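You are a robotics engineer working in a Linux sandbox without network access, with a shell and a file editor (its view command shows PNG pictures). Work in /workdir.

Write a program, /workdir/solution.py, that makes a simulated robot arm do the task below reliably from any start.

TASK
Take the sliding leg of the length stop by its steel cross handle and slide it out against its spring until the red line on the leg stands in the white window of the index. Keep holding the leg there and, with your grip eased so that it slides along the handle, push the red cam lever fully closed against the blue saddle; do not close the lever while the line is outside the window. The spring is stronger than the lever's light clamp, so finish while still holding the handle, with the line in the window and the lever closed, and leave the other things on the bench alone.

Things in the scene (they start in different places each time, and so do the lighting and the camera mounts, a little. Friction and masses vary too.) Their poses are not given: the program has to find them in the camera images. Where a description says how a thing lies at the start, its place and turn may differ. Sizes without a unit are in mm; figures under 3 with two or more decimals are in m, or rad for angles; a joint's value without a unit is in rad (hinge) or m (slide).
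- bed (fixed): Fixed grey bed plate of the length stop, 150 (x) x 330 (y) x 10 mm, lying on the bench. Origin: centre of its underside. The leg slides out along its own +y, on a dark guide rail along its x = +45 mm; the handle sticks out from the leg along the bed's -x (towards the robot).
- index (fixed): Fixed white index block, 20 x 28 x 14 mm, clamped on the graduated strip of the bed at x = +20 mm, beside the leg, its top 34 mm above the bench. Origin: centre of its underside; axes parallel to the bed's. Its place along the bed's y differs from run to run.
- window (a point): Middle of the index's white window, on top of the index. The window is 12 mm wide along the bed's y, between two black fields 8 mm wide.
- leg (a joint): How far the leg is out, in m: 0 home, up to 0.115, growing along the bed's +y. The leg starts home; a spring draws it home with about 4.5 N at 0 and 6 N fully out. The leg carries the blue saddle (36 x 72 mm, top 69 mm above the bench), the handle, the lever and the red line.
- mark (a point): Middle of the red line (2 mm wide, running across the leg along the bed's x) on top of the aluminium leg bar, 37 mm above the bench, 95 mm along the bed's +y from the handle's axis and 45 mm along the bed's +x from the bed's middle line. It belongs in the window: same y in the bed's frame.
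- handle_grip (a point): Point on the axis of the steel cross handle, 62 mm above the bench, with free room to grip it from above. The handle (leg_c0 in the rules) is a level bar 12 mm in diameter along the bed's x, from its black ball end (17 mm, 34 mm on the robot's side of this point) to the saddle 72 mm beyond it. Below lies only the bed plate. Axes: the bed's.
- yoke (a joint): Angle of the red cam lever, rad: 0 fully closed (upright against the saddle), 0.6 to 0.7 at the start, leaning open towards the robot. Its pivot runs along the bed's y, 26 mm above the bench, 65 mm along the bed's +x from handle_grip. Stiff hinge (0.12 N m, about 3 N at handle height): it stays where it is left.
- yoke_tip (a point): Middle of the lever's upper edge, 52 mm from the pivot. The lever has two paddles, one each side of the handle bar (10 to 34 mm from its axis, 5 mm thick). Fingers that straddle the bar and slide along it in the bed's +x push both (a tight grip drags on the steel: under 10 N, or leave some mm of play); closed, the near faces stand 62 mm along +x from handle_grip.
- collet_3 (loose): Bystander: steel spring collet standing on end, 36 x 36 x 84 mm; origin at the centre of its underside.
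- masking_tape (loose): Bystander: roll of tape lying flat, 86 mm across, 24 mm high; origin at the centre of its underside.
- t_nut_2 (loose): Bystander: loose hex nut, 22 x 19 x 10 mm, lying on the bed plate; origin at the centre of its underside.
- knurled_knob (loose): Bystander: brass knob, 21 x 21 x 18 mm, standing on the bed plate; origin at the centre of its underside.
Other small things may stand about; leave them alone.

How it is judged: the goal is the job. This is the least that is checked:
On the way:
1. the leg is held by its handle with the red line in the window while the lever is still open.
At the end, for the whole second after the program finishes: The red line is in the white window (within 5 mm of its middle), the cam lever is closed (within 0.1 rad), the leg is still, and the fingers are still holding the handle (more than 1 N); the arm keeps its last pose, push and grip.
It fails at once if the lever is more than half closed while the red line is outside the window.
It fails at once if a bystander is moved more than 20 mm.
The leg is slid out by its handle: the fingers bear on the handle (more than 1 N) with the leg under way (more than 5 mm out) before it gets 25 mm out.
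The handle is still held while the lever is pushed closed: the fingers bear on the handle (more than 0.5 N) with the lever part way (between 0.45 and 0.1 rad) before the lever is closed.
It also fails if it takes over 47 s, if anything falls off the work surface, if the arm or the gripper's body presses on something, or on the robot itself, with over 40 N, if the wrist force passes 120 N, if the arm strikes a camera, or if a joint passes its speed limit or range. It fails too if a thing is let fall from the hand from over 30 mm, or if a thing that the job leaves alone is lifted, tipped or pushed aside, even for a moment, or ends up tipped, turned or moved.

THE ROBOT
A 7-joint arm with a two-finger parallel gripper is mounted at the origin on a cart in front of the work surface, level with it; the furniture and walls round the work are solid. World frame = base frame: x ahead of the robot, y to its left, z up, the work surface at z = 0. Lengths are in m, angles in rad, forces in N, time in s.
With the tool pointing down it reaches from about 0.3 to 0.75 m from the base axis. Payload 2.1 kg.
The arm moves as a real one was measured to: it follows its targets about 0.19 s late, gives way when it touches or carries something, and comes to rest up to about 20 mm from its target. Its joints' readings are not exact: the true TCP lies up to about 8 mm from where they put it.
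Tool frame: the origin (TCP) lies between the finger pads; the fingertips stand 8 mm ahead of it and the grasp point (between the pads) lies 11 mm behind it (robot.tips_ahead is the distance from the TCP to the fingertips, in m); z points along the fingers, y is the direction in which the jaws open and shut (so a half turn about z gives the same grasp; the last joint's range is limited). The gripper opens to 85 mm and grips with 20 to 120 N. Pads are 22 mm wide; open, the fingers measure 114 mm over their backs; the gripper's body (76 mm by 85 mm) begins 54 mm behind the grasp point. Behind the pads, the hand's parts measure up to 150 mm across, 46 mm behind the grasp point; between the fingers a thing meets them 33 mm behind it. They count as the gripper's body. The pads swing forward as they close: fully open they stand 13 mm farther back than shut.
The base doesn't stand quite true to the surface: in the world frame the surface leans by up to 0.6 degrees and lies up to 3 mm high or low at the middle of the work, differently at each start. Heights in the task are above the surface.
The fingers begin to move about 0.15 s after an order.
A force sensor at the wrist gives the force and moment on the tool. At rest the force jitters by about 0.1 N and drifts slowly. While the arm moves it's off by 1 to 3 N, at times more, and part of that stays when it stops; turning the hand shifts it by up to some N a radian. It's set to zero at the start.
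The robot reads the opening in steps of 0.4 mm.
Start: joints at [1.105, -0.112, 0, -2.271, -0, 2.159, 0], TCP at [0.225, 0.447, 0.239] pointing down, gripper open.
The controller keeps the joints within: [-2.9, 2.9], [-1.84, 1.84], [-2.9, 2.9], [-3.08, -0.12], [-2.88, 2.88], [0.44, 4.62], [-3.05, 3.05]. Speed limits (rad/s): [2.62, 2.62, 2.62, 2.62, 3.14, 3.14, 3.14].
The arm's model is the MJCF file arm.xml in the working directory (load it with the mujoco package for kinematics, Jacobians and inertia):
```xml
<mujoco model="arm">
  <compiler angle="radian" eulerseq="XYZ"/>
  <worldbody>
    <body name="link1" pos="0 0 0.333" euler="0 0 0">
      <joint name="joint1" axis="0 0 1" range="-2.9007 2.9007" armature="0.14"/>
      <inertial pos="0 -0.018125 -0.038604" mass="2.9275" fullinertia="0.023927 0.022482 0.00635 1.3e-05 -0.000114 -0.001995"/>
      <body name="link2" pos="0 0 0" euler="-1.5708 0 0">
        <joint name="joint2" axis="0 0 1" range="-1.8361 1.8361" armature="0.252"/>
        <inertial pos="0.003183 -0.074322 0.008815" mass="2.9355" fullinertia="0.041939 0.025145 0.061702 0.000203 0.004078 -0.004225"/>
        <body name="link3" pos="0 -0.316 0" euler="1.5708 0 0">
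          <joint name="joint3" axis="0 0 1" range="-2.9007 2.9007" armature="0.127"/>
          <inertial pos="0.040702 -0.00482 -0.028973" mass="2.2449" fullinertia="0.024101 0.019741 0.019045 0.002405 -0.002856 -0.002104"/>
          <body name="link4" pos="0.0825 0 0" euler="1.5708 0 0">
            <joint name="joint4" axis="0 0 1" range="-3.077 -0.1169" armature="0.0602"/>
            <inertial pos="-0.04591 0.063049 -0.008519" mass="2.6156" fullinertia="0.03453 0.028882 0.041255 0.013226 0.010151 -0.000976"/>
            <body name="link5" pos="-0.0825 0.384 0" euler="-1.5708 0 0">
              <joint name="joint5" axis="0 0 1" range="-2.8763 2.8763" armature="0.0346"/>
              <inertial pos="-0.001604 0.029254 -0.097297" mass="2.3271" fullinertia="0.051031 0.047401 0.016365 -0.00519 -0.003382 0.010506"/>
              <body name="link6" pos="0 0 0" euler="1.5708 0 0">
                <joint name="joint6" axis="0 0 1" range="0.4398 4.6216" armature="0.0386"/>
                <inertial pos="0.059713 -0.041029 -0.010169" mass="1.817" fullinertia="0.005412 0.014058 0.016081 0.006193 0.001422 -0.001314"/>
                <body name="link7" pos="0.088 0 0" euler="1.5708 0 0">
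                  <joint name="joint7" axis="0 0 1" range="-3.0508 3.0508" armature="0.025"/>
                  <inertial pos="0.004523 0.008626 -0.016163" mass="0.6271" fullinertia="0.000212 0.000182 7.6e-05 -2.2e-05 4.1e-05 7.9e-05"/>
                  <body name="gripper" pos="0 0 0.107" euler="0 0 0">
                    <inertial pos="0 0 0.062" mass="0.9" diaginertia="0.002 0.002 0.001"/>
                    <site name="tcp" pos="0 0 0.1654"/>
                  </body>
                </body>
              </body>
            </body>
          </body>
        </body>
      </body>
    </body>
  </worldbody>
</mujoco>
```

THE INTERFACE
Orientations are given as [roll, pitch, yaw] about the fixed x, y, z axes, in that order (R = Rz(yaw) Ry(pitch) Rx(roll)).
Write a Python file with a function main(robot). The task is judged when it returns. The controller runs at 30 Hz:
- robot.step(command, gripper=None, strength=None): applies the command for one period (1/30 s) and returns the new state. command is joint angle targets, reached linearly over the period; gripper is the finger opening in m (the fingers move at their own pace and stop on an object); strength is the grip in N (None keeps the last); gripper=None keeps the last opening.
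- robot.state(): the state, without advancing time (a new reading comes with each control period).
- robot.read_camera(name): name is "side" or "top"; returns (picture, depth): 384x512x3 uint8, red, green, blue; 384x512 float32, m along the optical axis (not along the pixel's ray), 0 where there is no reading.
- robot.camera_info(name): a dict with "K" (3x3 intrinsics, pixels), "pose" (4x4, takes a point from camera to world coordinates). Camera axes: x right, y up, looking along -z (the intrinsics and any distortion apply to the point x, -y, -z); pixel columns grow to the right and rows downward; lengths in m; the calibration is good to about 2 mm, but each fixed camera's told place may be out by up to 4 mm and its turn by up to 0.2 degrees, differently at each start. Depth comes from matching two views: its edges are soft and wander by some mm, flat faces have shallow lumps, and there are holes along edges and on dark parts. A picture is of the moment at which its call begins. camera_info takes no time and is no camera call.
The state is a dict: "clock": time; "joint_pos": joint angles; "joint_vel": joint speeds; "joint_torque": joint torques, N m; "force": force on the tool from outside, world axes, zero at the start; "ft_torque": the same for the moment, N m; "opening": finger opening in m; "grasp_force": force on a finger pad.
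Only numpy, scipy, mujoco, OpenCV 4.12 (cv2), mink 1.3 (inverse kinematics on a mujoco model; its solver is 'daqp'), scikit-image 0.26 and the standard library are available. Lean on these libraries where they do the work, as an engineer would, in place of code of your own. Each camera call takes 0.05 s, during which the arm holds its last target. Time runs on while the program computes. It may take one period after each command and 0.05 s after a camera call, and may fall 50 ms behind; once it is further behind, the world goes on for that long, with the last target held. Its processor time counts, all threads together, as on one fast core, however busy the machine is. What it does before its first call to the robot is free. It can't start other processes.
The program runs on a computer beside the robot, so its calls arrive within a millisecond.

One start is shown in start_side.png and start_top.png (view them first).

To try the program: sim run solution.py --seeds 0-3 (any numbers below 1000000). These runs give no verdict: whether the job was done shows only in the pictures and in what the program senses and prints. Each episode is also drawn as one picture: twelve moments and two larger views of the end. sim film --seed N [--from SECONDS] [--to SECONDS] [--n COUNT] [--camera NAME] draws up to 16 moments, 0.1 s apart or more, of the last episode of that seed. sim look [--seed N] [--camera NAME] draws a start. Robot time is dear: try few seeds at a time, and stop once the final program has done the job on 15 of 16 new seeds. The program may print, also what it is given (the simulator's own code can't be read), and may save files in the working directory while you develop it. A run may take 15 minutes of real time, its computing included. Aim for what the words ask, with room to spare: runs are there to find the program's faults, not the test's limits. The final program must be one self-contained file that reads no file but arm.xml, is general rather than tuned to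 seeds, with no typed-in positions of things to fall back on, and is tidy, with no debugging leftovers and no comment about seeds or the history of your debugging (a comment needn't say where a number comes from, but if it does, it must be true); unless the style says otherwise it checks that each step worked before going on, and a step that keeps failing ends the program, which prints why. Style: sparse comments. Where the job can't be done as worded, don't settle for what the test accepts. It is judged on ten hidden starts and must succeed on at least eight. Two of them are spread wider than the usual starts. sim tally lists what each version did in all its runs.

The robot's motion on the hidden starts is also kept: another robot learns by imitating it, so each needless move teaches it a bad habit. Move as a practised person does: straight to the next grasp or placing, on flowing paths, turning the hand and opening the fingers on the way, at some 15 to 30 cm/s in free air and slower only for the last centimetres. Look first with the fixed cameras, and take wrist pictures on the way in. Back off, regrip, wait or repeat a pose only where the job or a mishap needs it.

View /workdir/start_side.png

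View /workdir/start_top.png

```bash
cd /workdir; ls -la; sim --help; sim run --help; sim look --help; nproc
```

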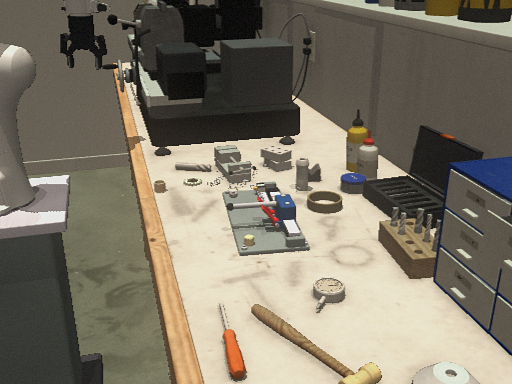

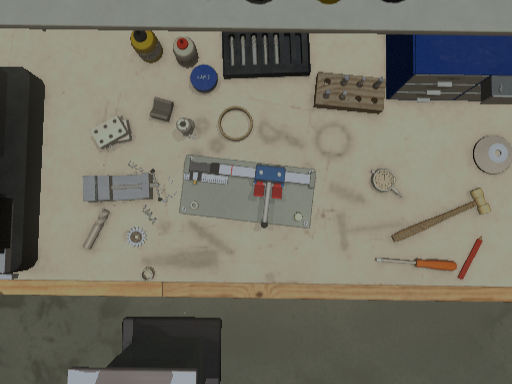

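```text
total 572
drwxr-xr-x  3 agent agent   4096 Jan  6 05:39 .
drwxr-xr-x 23 root  root    4096 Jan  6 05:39 ..
-rw-r--r--  1 agent agent   2518 Jan  1  1970 arm.xml
drwxr-xr-x  2 agent agent   4096 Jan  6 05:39 pics
-rw-r--r--  1 agent agent 341468 Jan  1  1970 start_side.png
-rw-r--r--  1 agent agent 223497 Jan  1  1970 start_top.png
usage: sim [-h] {run,look,film,tally} ...

positional arguments:
  {run,look,film,tally}

options:
  -h, --help            show this help message and exit
usage: sim run [-h] [--seeds SEEDS] [--film] program

positional arguments:
  program

options:
  -h, --help     show this help message and exit
  --seeds SEEDS
  --film
usage: sim look [-h] [--seed SEED] [--camera CAMERA]

options:
  -h, --help       show this help message and exit
  --seed SEED
  --camera CAMERA
4
```

```bash
cd /workdir; mkdir -p d; cat > grab.py <<'E'
import numpy as np, pickle, time
def main(robot):
    out={}
    for n in ('top','side'):
        out[n]=[robot.read_camera(n) for _ in range(3)]
        out[n+'_i']=robot.camera_info(n)
    out['s']=robot.state()
    print(out['top_i'],out['side_i'],out['s'])
    pickle.dump(out,open('d/g_%d.pkl'%(time.time()*1000),'wb'))
E
sim run grab.py --seeds 0-5; ls d pics
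```

```text
seed 0: ran (1.6 s)
  peaks (forces smoothed over 0.04 s; joint_speed as a share of its limit): {'wrist_N': 0.03, 'joint_speed': 0.0}
  printed:
    {'K': array([[547.89673322,   0.        , 254.49711609],
           [  0.        , 547.89673322, 187.05263049],
           [  0.        ,   0.        ,   1.        ]]), 'pose': array([[ 0.00410283,  0.99723896, -0.07414602,  0.5029621 ],
           [-0.99998445,  0.00381143, -0.00407114, -0.26791903],
           [-0.0037773 ,  0.07416157,  0.99723909,  1.38416932],
           [ 0.        ,  0.        ,  0.        ,  1.        ]])} {'K': array([[569.18666713,   0.        , 254.75528893],
           [  0.        , 569.18666713, 192.57214492],
           [  0.        ,   0.        ,   1.        ]]), 'pose': array([[ 0.96335149,  0.12220081, -0.23879041,  0.27185668],
           [-0.26734657,  0.36471408, -0.89191337, -1.45645759],
           [-0.02190231,  0.92306587,  0.38401782,  0.57890725],
           [ 0.        ,  0.        ,  0.        ,  1.        ]])} {'clock': 0.3, 'joint_pos': array([ 1.10500788e+00, -1.02389324e-01, -8.20727050e-07, -2.26993190e+00,
           -1.55417063e-06,  2.15918526e+00, -4.88059140e-06]), 'joint_vel': array([-1.49163166e-03,  2.16222770e-03, -1.09142593e-03, -1.34331368e-03,
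           -2.68362865e-04,  6.55237729e-05, -1.93557451e-04]), 'joint_torque': array([ -0.07377254, -28.18132676,  -0.19626662,  23.52076758,
             0.65898769,   2.60808674,  -0.09711254]), 'force': array([-0.12344258,  0.01905488, -0.03122268]), 'ft_torque': array([-0.00688241,  0.00853615, -0.02462076]), 'grasp_force': 0.0, 'opening': 0.08549799999999999}
seed 1: ran (1.6 s)
  peaks (forces smoothed over 0.04 s; joint_speed as a share of its limit): {'wrist_N': 0.05, 'joint_speed': 0.0}
  printed:
    {'K': array([[547.89673322,   0.        , 254.49711609],
           [  0.        , 547.89673322, 187.05263049],
           [  0.        ,   0.        ,   1.        ]]), 'pose': array([[-0.01931045,  0.99896019, -0.04129941,  0.51638887],
           [-0.99978434, -0.01897771,  0.00843377, -0.27090543],
           [ 0.00764123,  0.04145336,  0.99911122,  1.37903472],
           [ 0.        ,  0.        ,  0.        ,  1.        ]])} {'K': array([[569.18666713,   0.        , 254.75528893],
           [  0.        , 569.18666713, 192.57214492],
           [  0.        ,   0.        ,   1.        ]]), 'pose': array([[ 0.96745674,  0.12179726, -0.22179469,  0.29431499],
           [-0.25243278,  0.40405527, -0.87921387, -1.44768475],
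           [-0.01746853,  0.90658963,  0.42165162,  0.60867206],
           [ 0.        ,  0.        ,  0.        ,  1.        ]])} {'clock': 0.3, 'joint_pos': array([ 1.10499534e+00, -1.02374229e-01,  1.53621512e-05, -2.26989982e+00,
            8.64998853e-06,  2.15918932e+00,  4.75939472e-06]), 'joint_vel': array([-1.44427330e-03, -1.00640463e-03, -1.48772083e-03, -5.49373150e-04,
            9.56182582e-05,  2.28468411e-03, -1.54965011e-03]), 'joint_torque': array([ -0.19058454, -27.94541676,  -0.33854409,  23.60379593,
             0.65437566,   2.61258372,  -0.08681898]), 'force': array([-0.17073733, -0.12700461,  0.04168045]), 'ft_torque': array([-0.00291088, -0.00707017,  0.00595883]), 'grasp_force': 0.0, 'opening': 0.08549799999999999}
seed 2: ran (1.6 s)
  peaks (forces smoothed over 0.04 s; joint_speed as a share of its limit): {'wrist_N': 0.03, 'joint_speed': 0.0}
  printed:
    {'K': array([[547.89673322,   0.        , 254.49711609],
           [  0.        , 547.89673322, 187.05263049],
           [  0.        ,   0.        ,   1.        ]]), 'pose': array([[-0.02907152,  0.99695106, -0.07241159,  0.48701908],
           [-0.99951229, -0.02981965, -0.00927189, -0.2879751 ],
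           [-0.01140291,  0.07210673,  0.99733174,  1.40432908],
           [ 0.        ,  0.        ,  0.        ,  1.        ]])} {'K': array([[569.18666713,   0.        , 254.75528893],
           [  0.        , 569.18666713, 192.57214492],
           [  0.        ,   0.        ,   1.        ]]), 'pose': array([[ 0.9666413 ,  0.11248079, -0.23011445,  0.29276121],
           [-0.25555167,  0.36299007, -0.89606448, -1.45843477],
           [-0.01726078,  0.92497907,  0.37962585,  0.59111741],
           [ 0.        ,  0.        ,  0.        ,  1.        ]])} {'clock': 0.3, 'joint_pos': array([ 1.10499707e+00, -1.02387150e-01, -3.35993502e-06, -2.26993236e+00,
           -8.10029506e-06,  2.15919124e+00, -8.54022698e-06]), 'joint_vel': array([-0.00321684, -0.00163197,  0.00069853, -0.00309741,  0.00051226,
           -0.00018101, -0.00011758]), 'joint_torque': array([ -0.03244387, -28.23381809,  -0.16519112,  23.49662323,
             0.66519637,   2.59735773,  -0.09570156]), 'force': array([ 0.09848593, -0.1370586 ,  0.0042826 ]), 'ft_torque': array([ 0.00529593, -0.00390572,  0.00600106]), 'grasp_force': 0.0, 'opening': 0.08549799999999999}
seed 3: ran (1.6 s)
  peaks (forces smoothed over 0.04 s; joint_speed as a share of its limit): {'wrist_N': 0.04, 'joint_speed': 0.0}
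  printed:
    {'K': array([[547.89673322,   0.        , 254.49711609],
           [  0.        , 547.89673322, 187.05263049],
           [  0.        ,   0.        ,   1.        ]]), 'pose': array([[-0.01252848,  0.99765199, -0.06733154,  0.49108743],
           [-0.99989448, -0.0129949 , -0.00649357, -0.28280659],
           [-0.00735328,  0.06724309,  0.99770953,  1.39718808],
           [ 0.        ,  0.        ,  0.        ,  1.        ]])} {'K': array([[569.18666713,   0.        , 254.75528893],
           [  0.        , 569.18666713, 192.57214492],
           [  0.        ,   0.        ,   1.        ]]), 'pose': array([[ 0.96690329,  0.06895949, -0.24564732,  0.26554269],
           [-0.2526909 ,  0.3919843 , -0.88458782, -1.45935563],
           [ 0.03528917,  0.91738373,  0.39643634,  0.58780411],
           [ 0.        ,  0.        ,  0.        ,  1.        ]])} {'clock': 0.3, 'joint_pos': array([ 1.10500600e+00, -1.02405938e-01, -4.17957321e-07, -2.26992193e+00,
           -5.08231021e-06,  2.15919972e+00,  5.07545773e-06]), 'joint_vel': array([-5.41602481e-05, -1.95210550e-03,  8.21268495e-06, -1.00369943e-03,
            3.44369448e-03,  1.11110289e-03,  5.31025666e-04]), 'joint_torque': array([  0.21622174, -28.22989731,   0.10109649,  23.50689093,
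             0.6717032 ,   2.5943186 ,  -0.08976835]), 'force': array([-0.01970472,  0.0731324 , -0.05014037]), 'ft_torque': array([-0.00290847,  0.01234273, -0.00796819]), 'grasp_force': 0.0, 'opening': 0.08549799999999999}
seed 4: ran (1.6 s)
  peaks (forces smoothed over 0.04 s; joint_speed as a share of its limit): {'wrist_N': 0.04, 'joint_speed': 0.0}
  printed:
    {'K': array([[547.89673322,   0.        , 254.49711609],
           [  0.        , 547.89673322, 187.05263049],
           [  0.        ,   0.        ,   1.        ]]), 'pose': array([[-0.03155151,  0.99701233, -0.07050475,  0.51484338],
           [-0.99946713, -0.03088151,  0.01057304, -0.2707334 ],
           [ 0.00836416,  0.07080078,  0.99745541,  1.3794219 ],
           [ 0.        ,  0.        ,  0.        ,  1.        ]])} {'K': array([[569.18666713,   0.        , 254.75528893],
           [  0.        , 569.18666713, 192.57214492],
           [  0.        ,   0.        ,   1.        ]]), 'pose': array([[ 0.96572858,  0.09043545, -0.2432894 ,  0.28198332],
           [-0.25907347,  0.39287551, -0.88234334, -1.44498145],
           [ 0.01578733,  0.91513402,  0.40284053,  0.61305991],
           [ 0.        ,  0.        ,  0.        ,  1.        ]])} {'clock': 0.3, 'joint_pos': array([ 1.10500023e+00, -1.02365329e-01,  4.66637681e-06, -2.26991661e+00,
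           -1.92323133e-06,  2.15916954e+00,  4.53494627e-06]), 'joint_vel': array([-0.00031612, -0.00192226, -0.00128395, -0.0012229 ,  0.00085201,
           -0.00045402, -0.00193404]), 'joint_torque': array([ -0.13066574, -27.94177718,  -0.25575617,  23.59718075,
             0.66588882,   2.61827917,  -0.07908559]), 'force': array([ 0.15608345, -0.23364458, -0.02977787]), 'ft_torque': array([-0.00760766, -0.00702457,  0.01293462]), 'grasp_force': 0.0, 'opening': 0.08549799999999999}
seed 5: ran (1.6 s)
  peaks (forces smoothed over 0.04 s; joint_speed as a share of its limit): {'wrist_N': 0.04, 'joint_speed': 0.0}
  printed:
    {'K': array([[547.89673322,   0.        , 254.49711609],
           [  0.        , 547.89673322, 187.05263049],
           [  0.        ,   0.        ,   1.        ]]), 'pose': array([[-0.01851142,  0.99647872, -0.08177701,  0.48080555],
           [-0.99980889, -0.01896328, -0.00475229, -0.28468927],
           [-0.00628632,  0.08167341,  0.99663932,  1.40454717],
           [ 0.        ,  0.        ,  0.        ,  1.        ]])} {'K': array([[569.18666713,   0.        , 254.75528893],
           [  0.        , 569.18666713, 192.57214492],
           [  0.        ,   0.        ,   1.        ]]), 'pose': array([[ 0.97148691,  0.10966803, -0.2102049 ,  0.30144656],
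           [-0.23612429,  0.36745695, -0.89956696, -1.46304012],
           [-0.02141248,  0.92355201,  0.3828749 ,  0.57947158],
           [ 0.        ,  0.        ,  0.        ,  1.        ]])} {'clock': 0.3, 'joint_pos': array([ 1.10500713e+00, -1.02407957e-01, -2.51455666e-06, -2.26992004e+00,
           -3.52510493e-06,  2.15918577e+00, -1.49632126e-06]), 'joint_vel': array([ 0.00231421, -0.00183613, -0.00128938,  0.00222347,  0.00196875,
           -0.00207939, -0.00249262]), 'joint_torque': array([ -0.09254644, -28.24194851,  -0.22979935,  23.49288427,
             0.64995937,   2.59239152,  -0.09088217]), 'force': array([ 0.07744756, -0.00544522,  0.00247381]), 'ft_torque': array([ 0.01246115, -0.00510893,  0.01609748]), 'grasp_force': 0.0, 'opening': 0.08549799999999999}
6 run
d:
g_1799214008527.pkl
g_1799214008577.pkl
g_1799214008615.pkl
g_1799214008863.pkl
g_1799214015746.pkl
g_1799214015764.pkl

pics:
```

```bash
cd /workdir; cat > v.py <<'E'
import pickle,glob,cv2,numpy as np
fs=sorted(glob.glob('d/g_*'))
T=[];S=[];D=[]
for f in fs:
    o=pickle.load(open(f,'rb'))
    im,d=o['top'][0]
    print(np.abs(im.astype(int)-o['top'][1][0]).mean(), np.abs(d-o['top'][1][1]).mean())
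    T.append(cv2.resize(im[130:250,160:340],None,fx=5,fy=5,interpolation=cv2.INTER_NEAREST))
    K=o['top_i']['K'];P=o['top_i']['pose']
    v,u=np.mgrid[:384,:512]
    p=np.stack([(u-K[0,2])/K[0,0]*d,-(v-K[1,2])/K[1,1]*d,-d],-1)@P[:3,:3].T+P[:3,3]
    z=np.clip(p[...,2]/0.08*255,0,255).astype(np.uint8); c=cv2.applyColorMap(z,cv2.COLORMAP_TURBO)[...,::-1].copy(); c[d==0]=0
    D.append(cv2.resize(c[130:250,160:340],None,fx=5,fy=5,interpolation=cv2.INTER_NEAREST))
    S.append(cv2.resize(o['side'][0][0][160:280,180:360],None,fx=5,fy=5,interpolation=cv2.INTER_NEAREST))
for n,L in (('T',T),('S',S),('D',D)):
    cv2.imwrite(n+'.png',np.vstack([np.hstack(L[i:i+2]) for i in (0,2,4)])[...,::-1])
E
python v.py
```

View /workdir/T.png

View /workdir/S.png

View /workdir/D.png

```text
0.6136966281467013 0.046601236
0.6145443386501737 0.04722983
0.5969526502821181 0.04707286
0.6161346435546875 0.046967845
0.6215972900390625 0.046833556
0.6616804334852431 0.055637717
```

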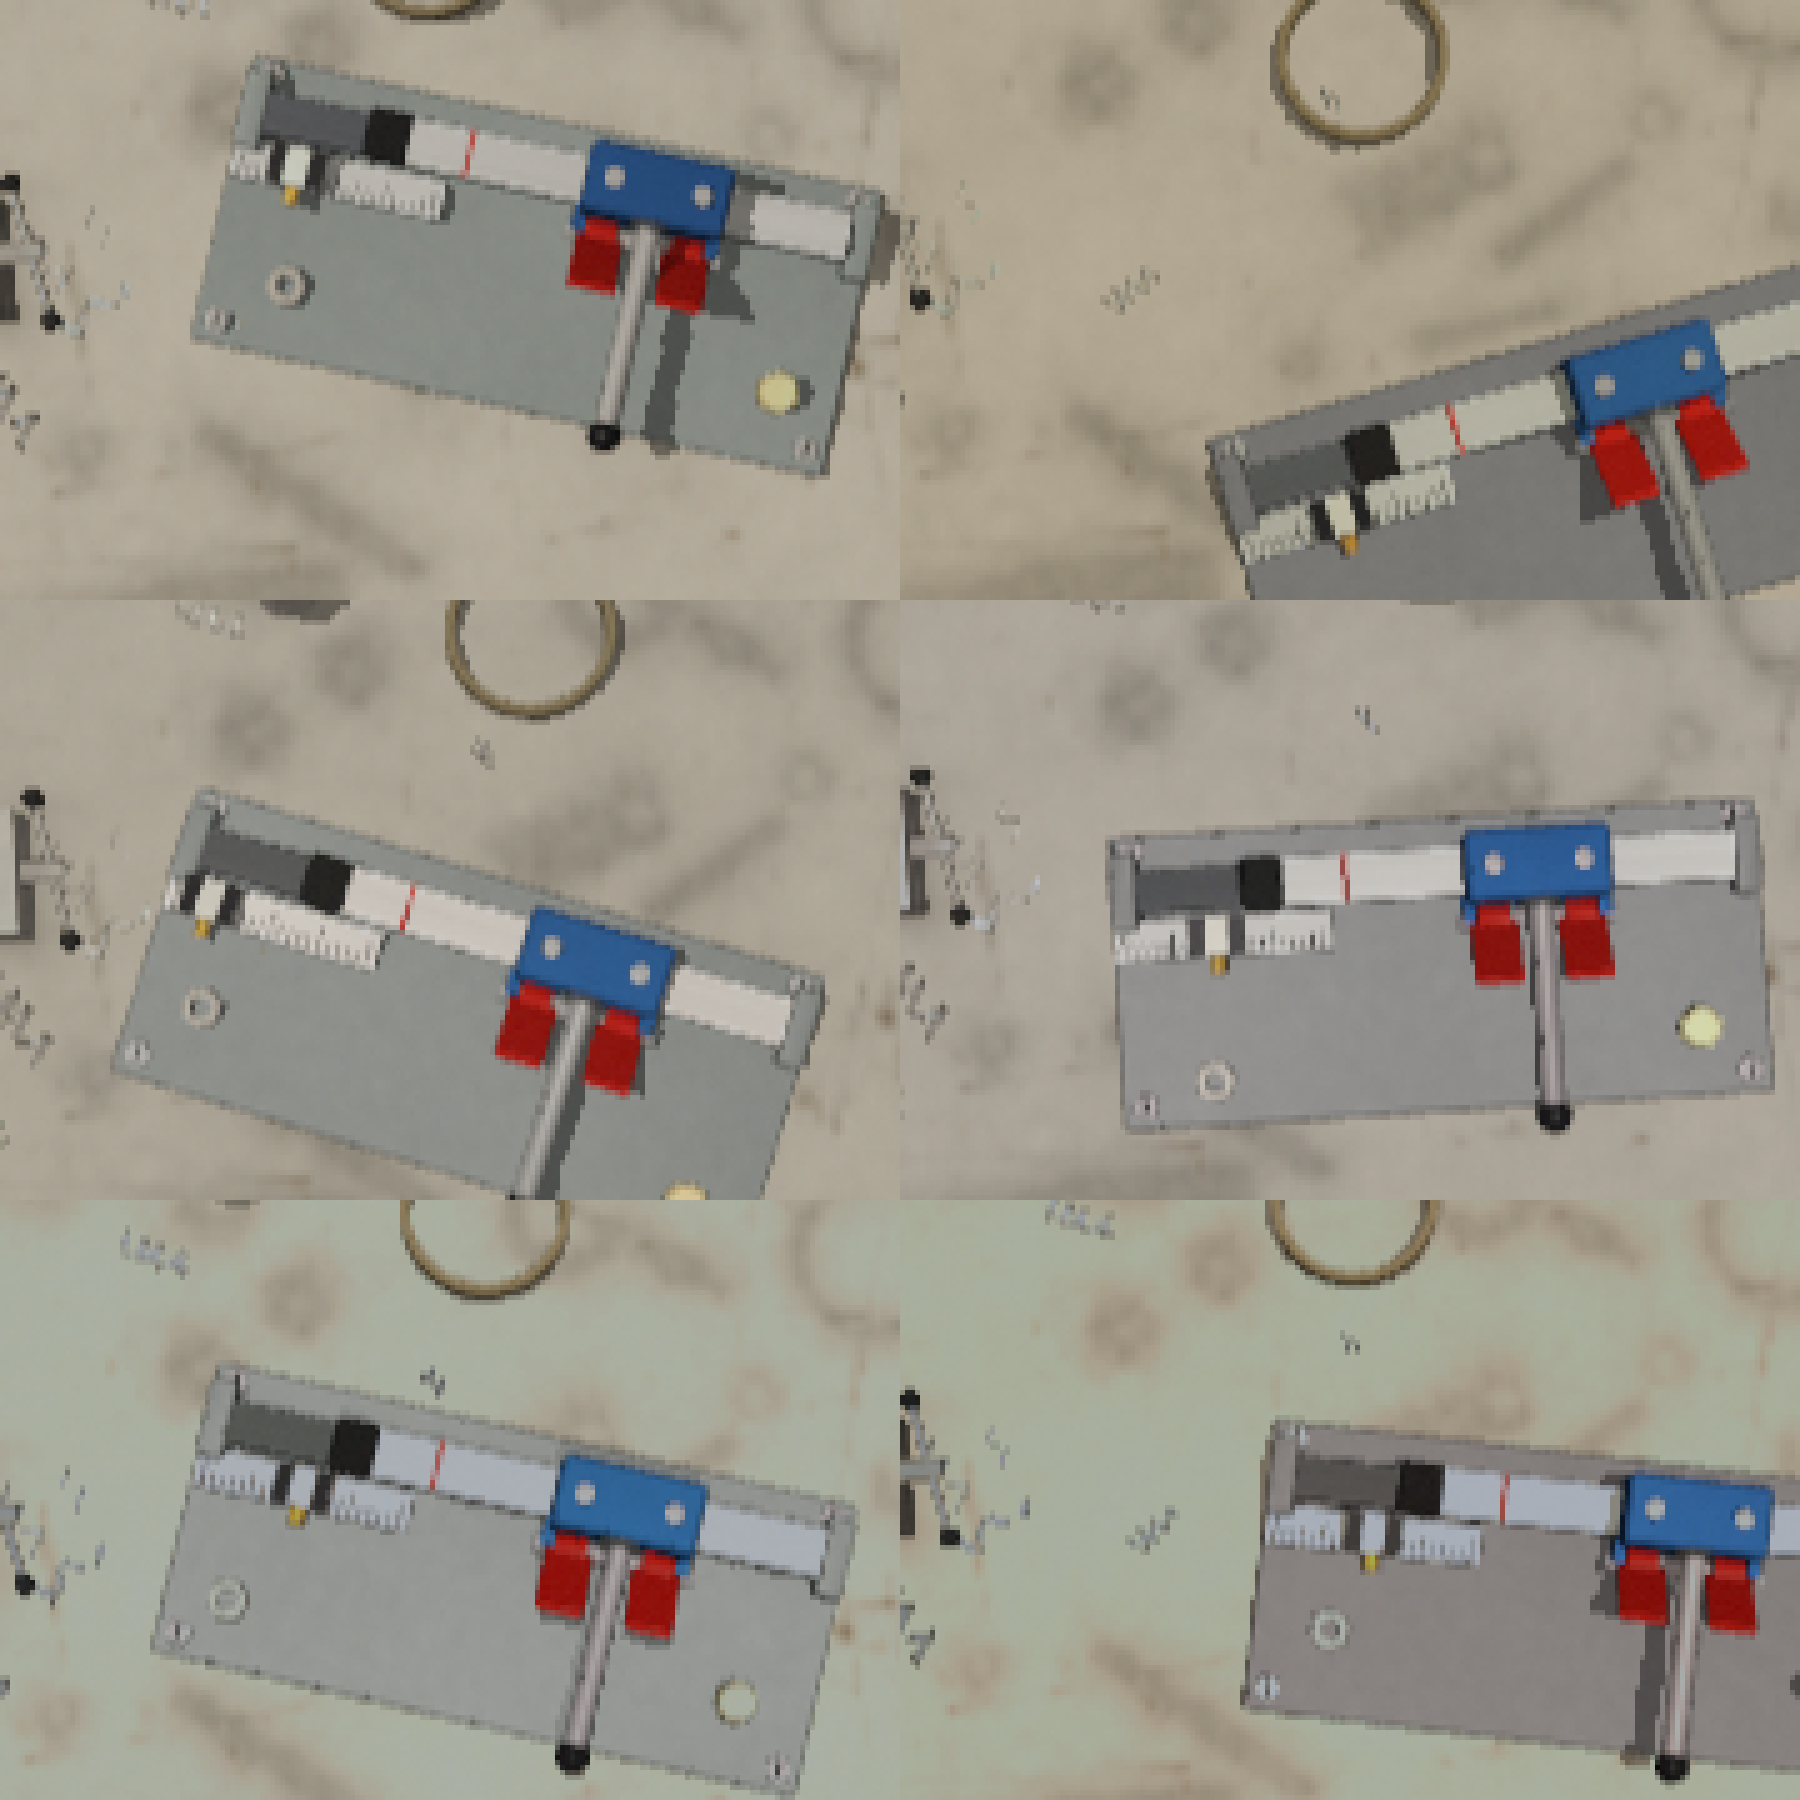

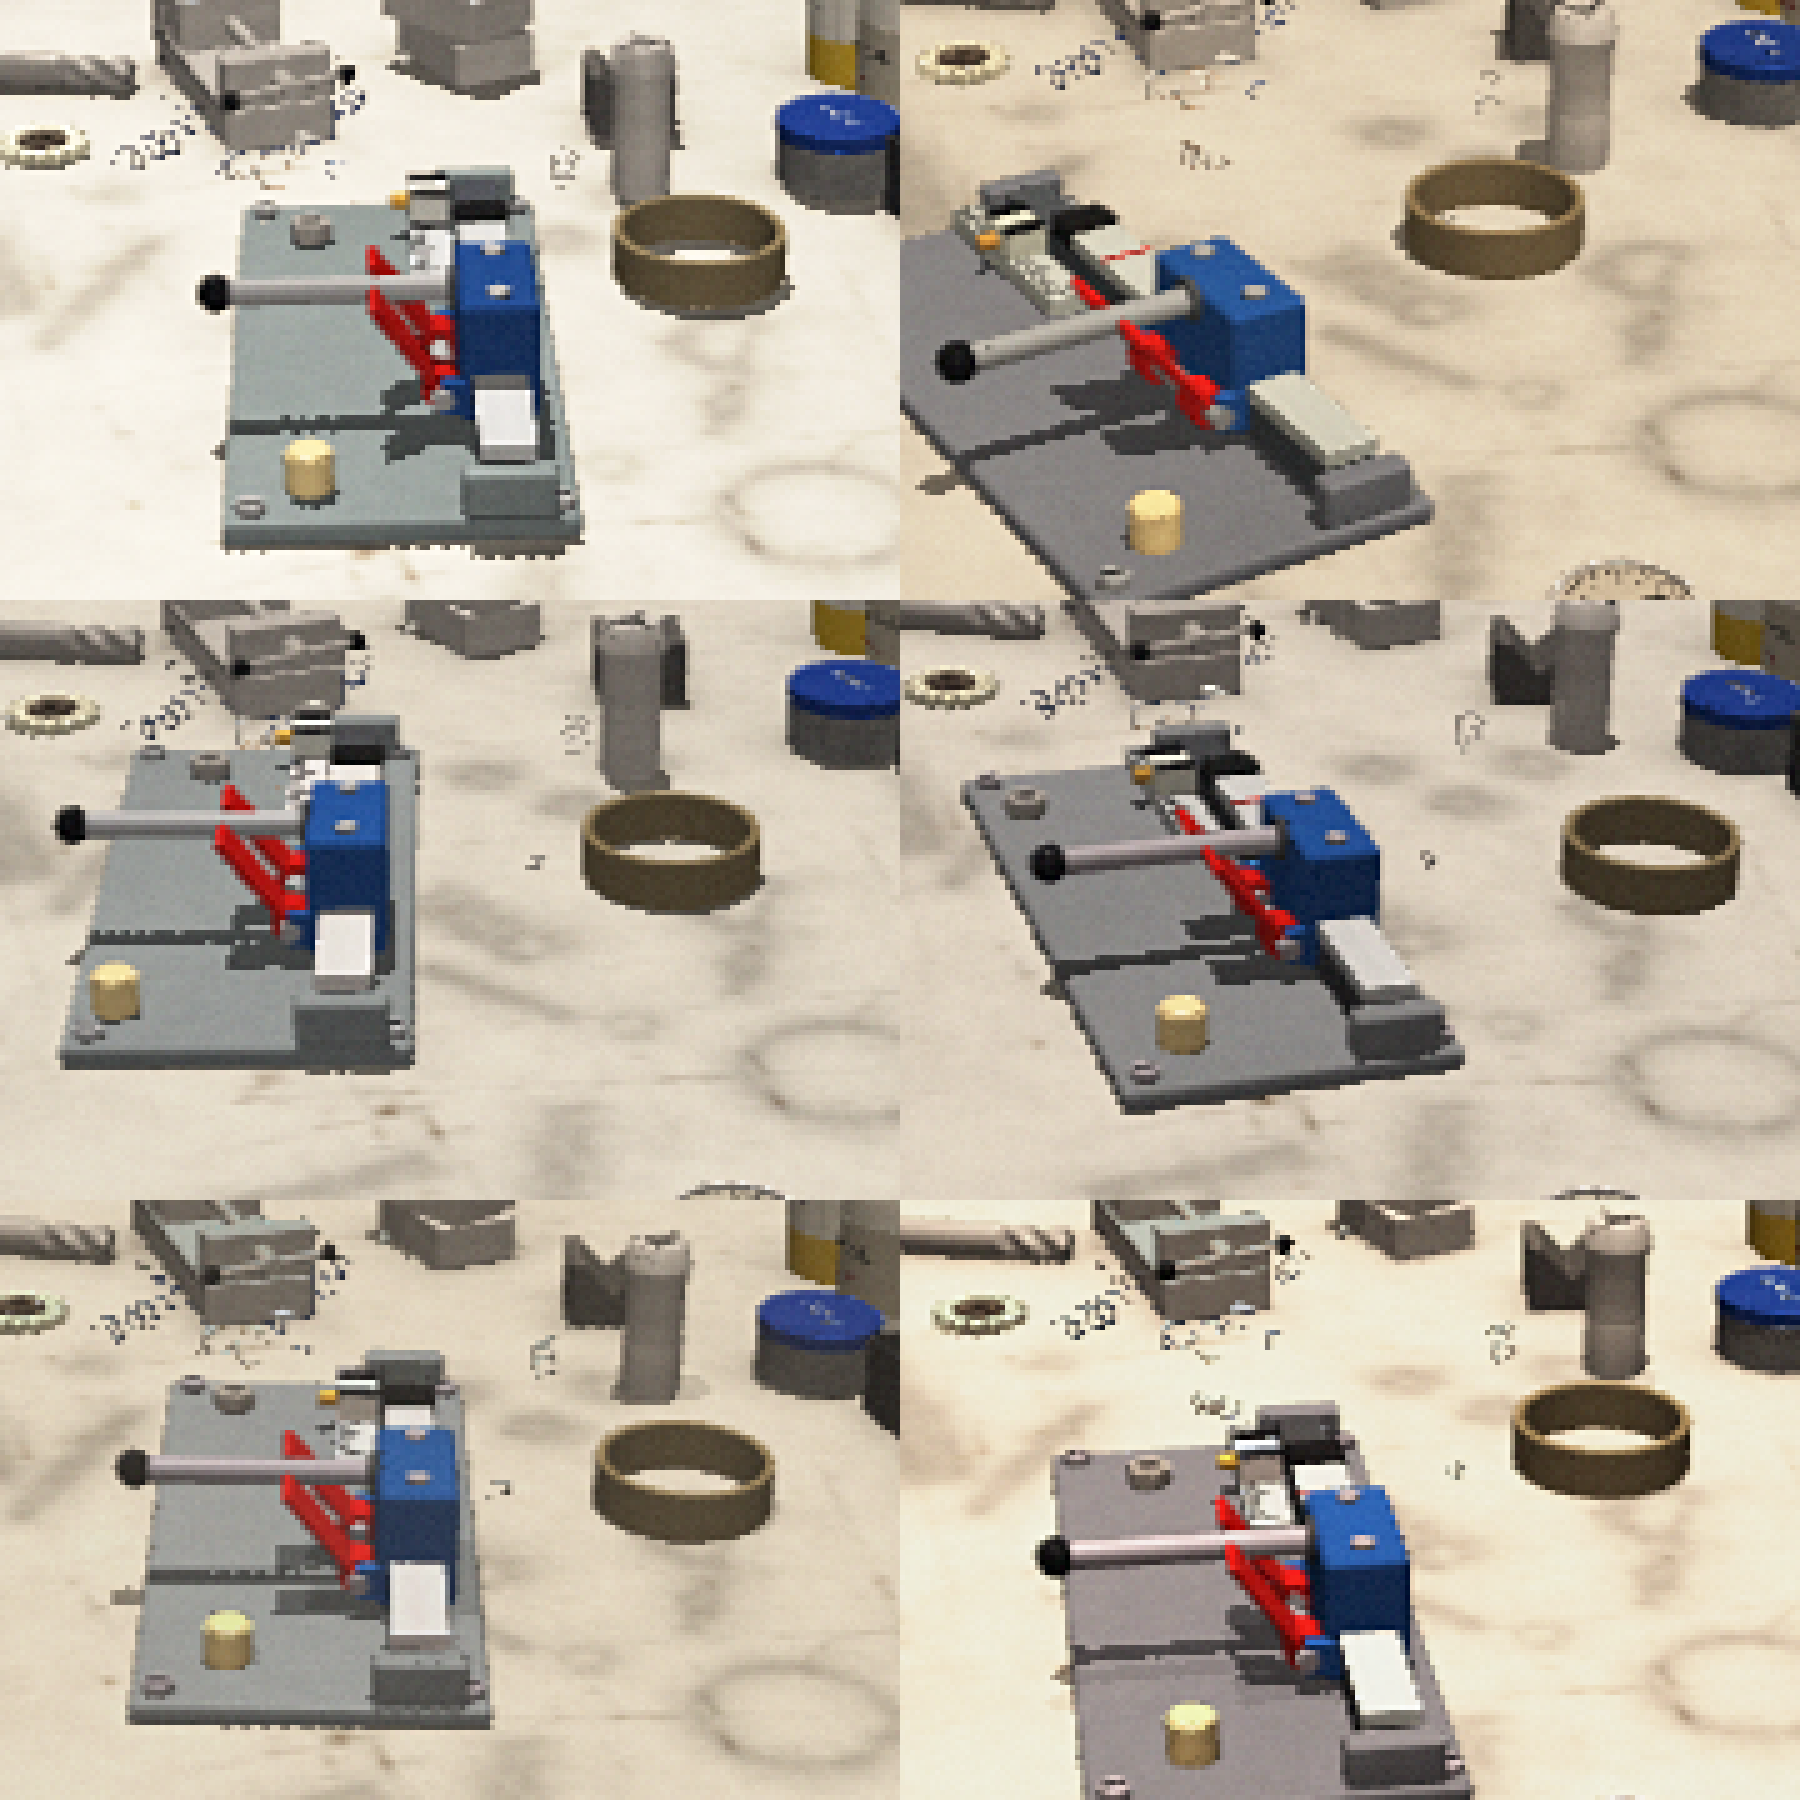

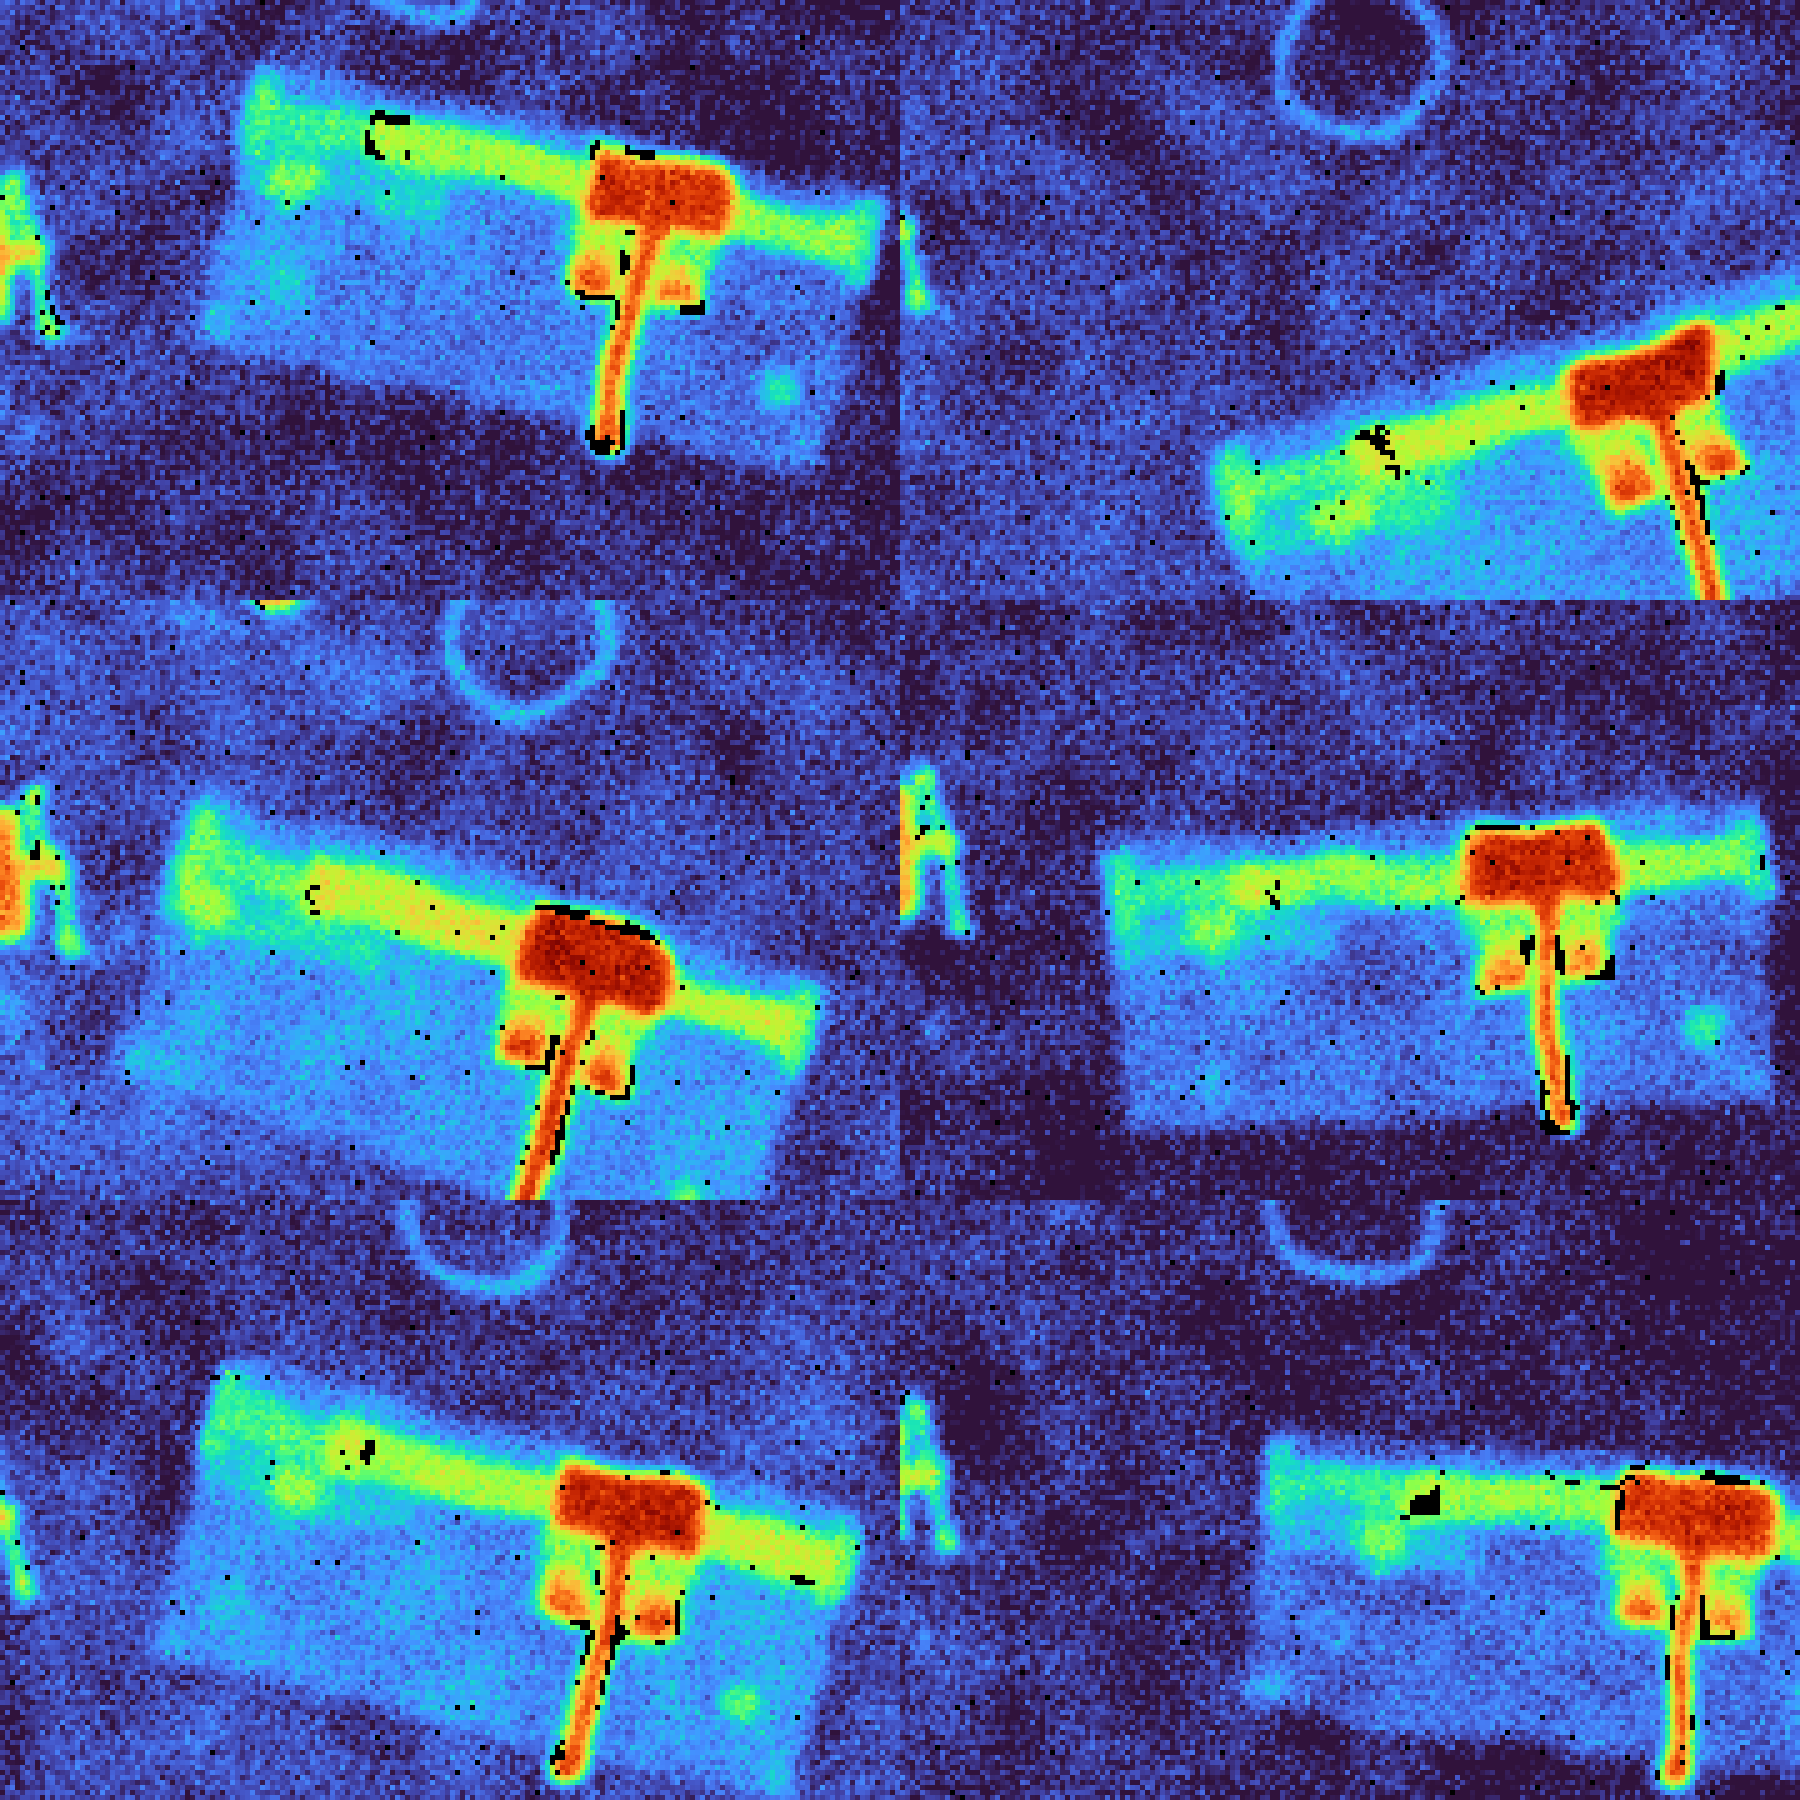

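```bash
cd /workdir; cat > v2.py <<'E'
import pickle,glob,cv2,numpy as np
fs=sorted(glob.glob('d/g_*'))
out=[]
for f in fs[:2]:
    o=pickle.load(open(f,'rb'))
    H=np.zeros((800,600))-1
    for n in('top','side'):
        d=np.median([a[1] for a in o[n]],0)
        K=o[n+'_i']['K'];P=o[n+'_i']['pose']
        v,u=np.mgrid[:384,:512]
        p=(np.stack([(u-K[0,2])/K[0,0]*d,-(v-K[1,2])/K[1,1]*d,-d],-1)@P[:3,:3].T+P[:3,3])[d>0]
        r=((0.8-p[:,1])*500).astype(int);c=((p[:,0]+.2)*500).astype(int)
        k=(r>=0)&(r<800)&(c>=0)&(c<600)
        np.maximum.at(H,(r[k],c[k]),p[k,2])
    H=cv2.dilate(H,np.ones((2,2)))
    c=cv2.applyColorMap(np.clip(H/0.4*255,0,255).astype(np.uint8),cv2.COLORMAP_TURBO);c[H<-.05]=255
    for x in np.arange(-.2,1,.1): cv2.line(c,(int((x+.2)*500),0),(int((x+.2)*500),800),(128,128,128));cv2.putText(c,'%.1f'%x,(int((x+.2)*500),12),0,.4,(0,0,0))
    for y in np.arange(-.8,.8,.1): cv2.line(c,(0,int((.8-y)*500)),(600,int((.8-y)*500)),(128,128,128));cv2.putText(c,'%.1f'%y,(0,int((.8-y)*500)),0,.4,(0,0,0))
    out.append(c[:,::-1][:,::-1])
cv2.imwrite('H.png',np.hstack(out))
cv2.imwrite('S.png',cv2.resize(o['side'][0][0][:200,:300,::-1],None,fx=4,fy=4,interpolation=cv2.INTER_CUBIC))
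E
python v2.py
```

View /workdir/H.png

View /workdir/S.png

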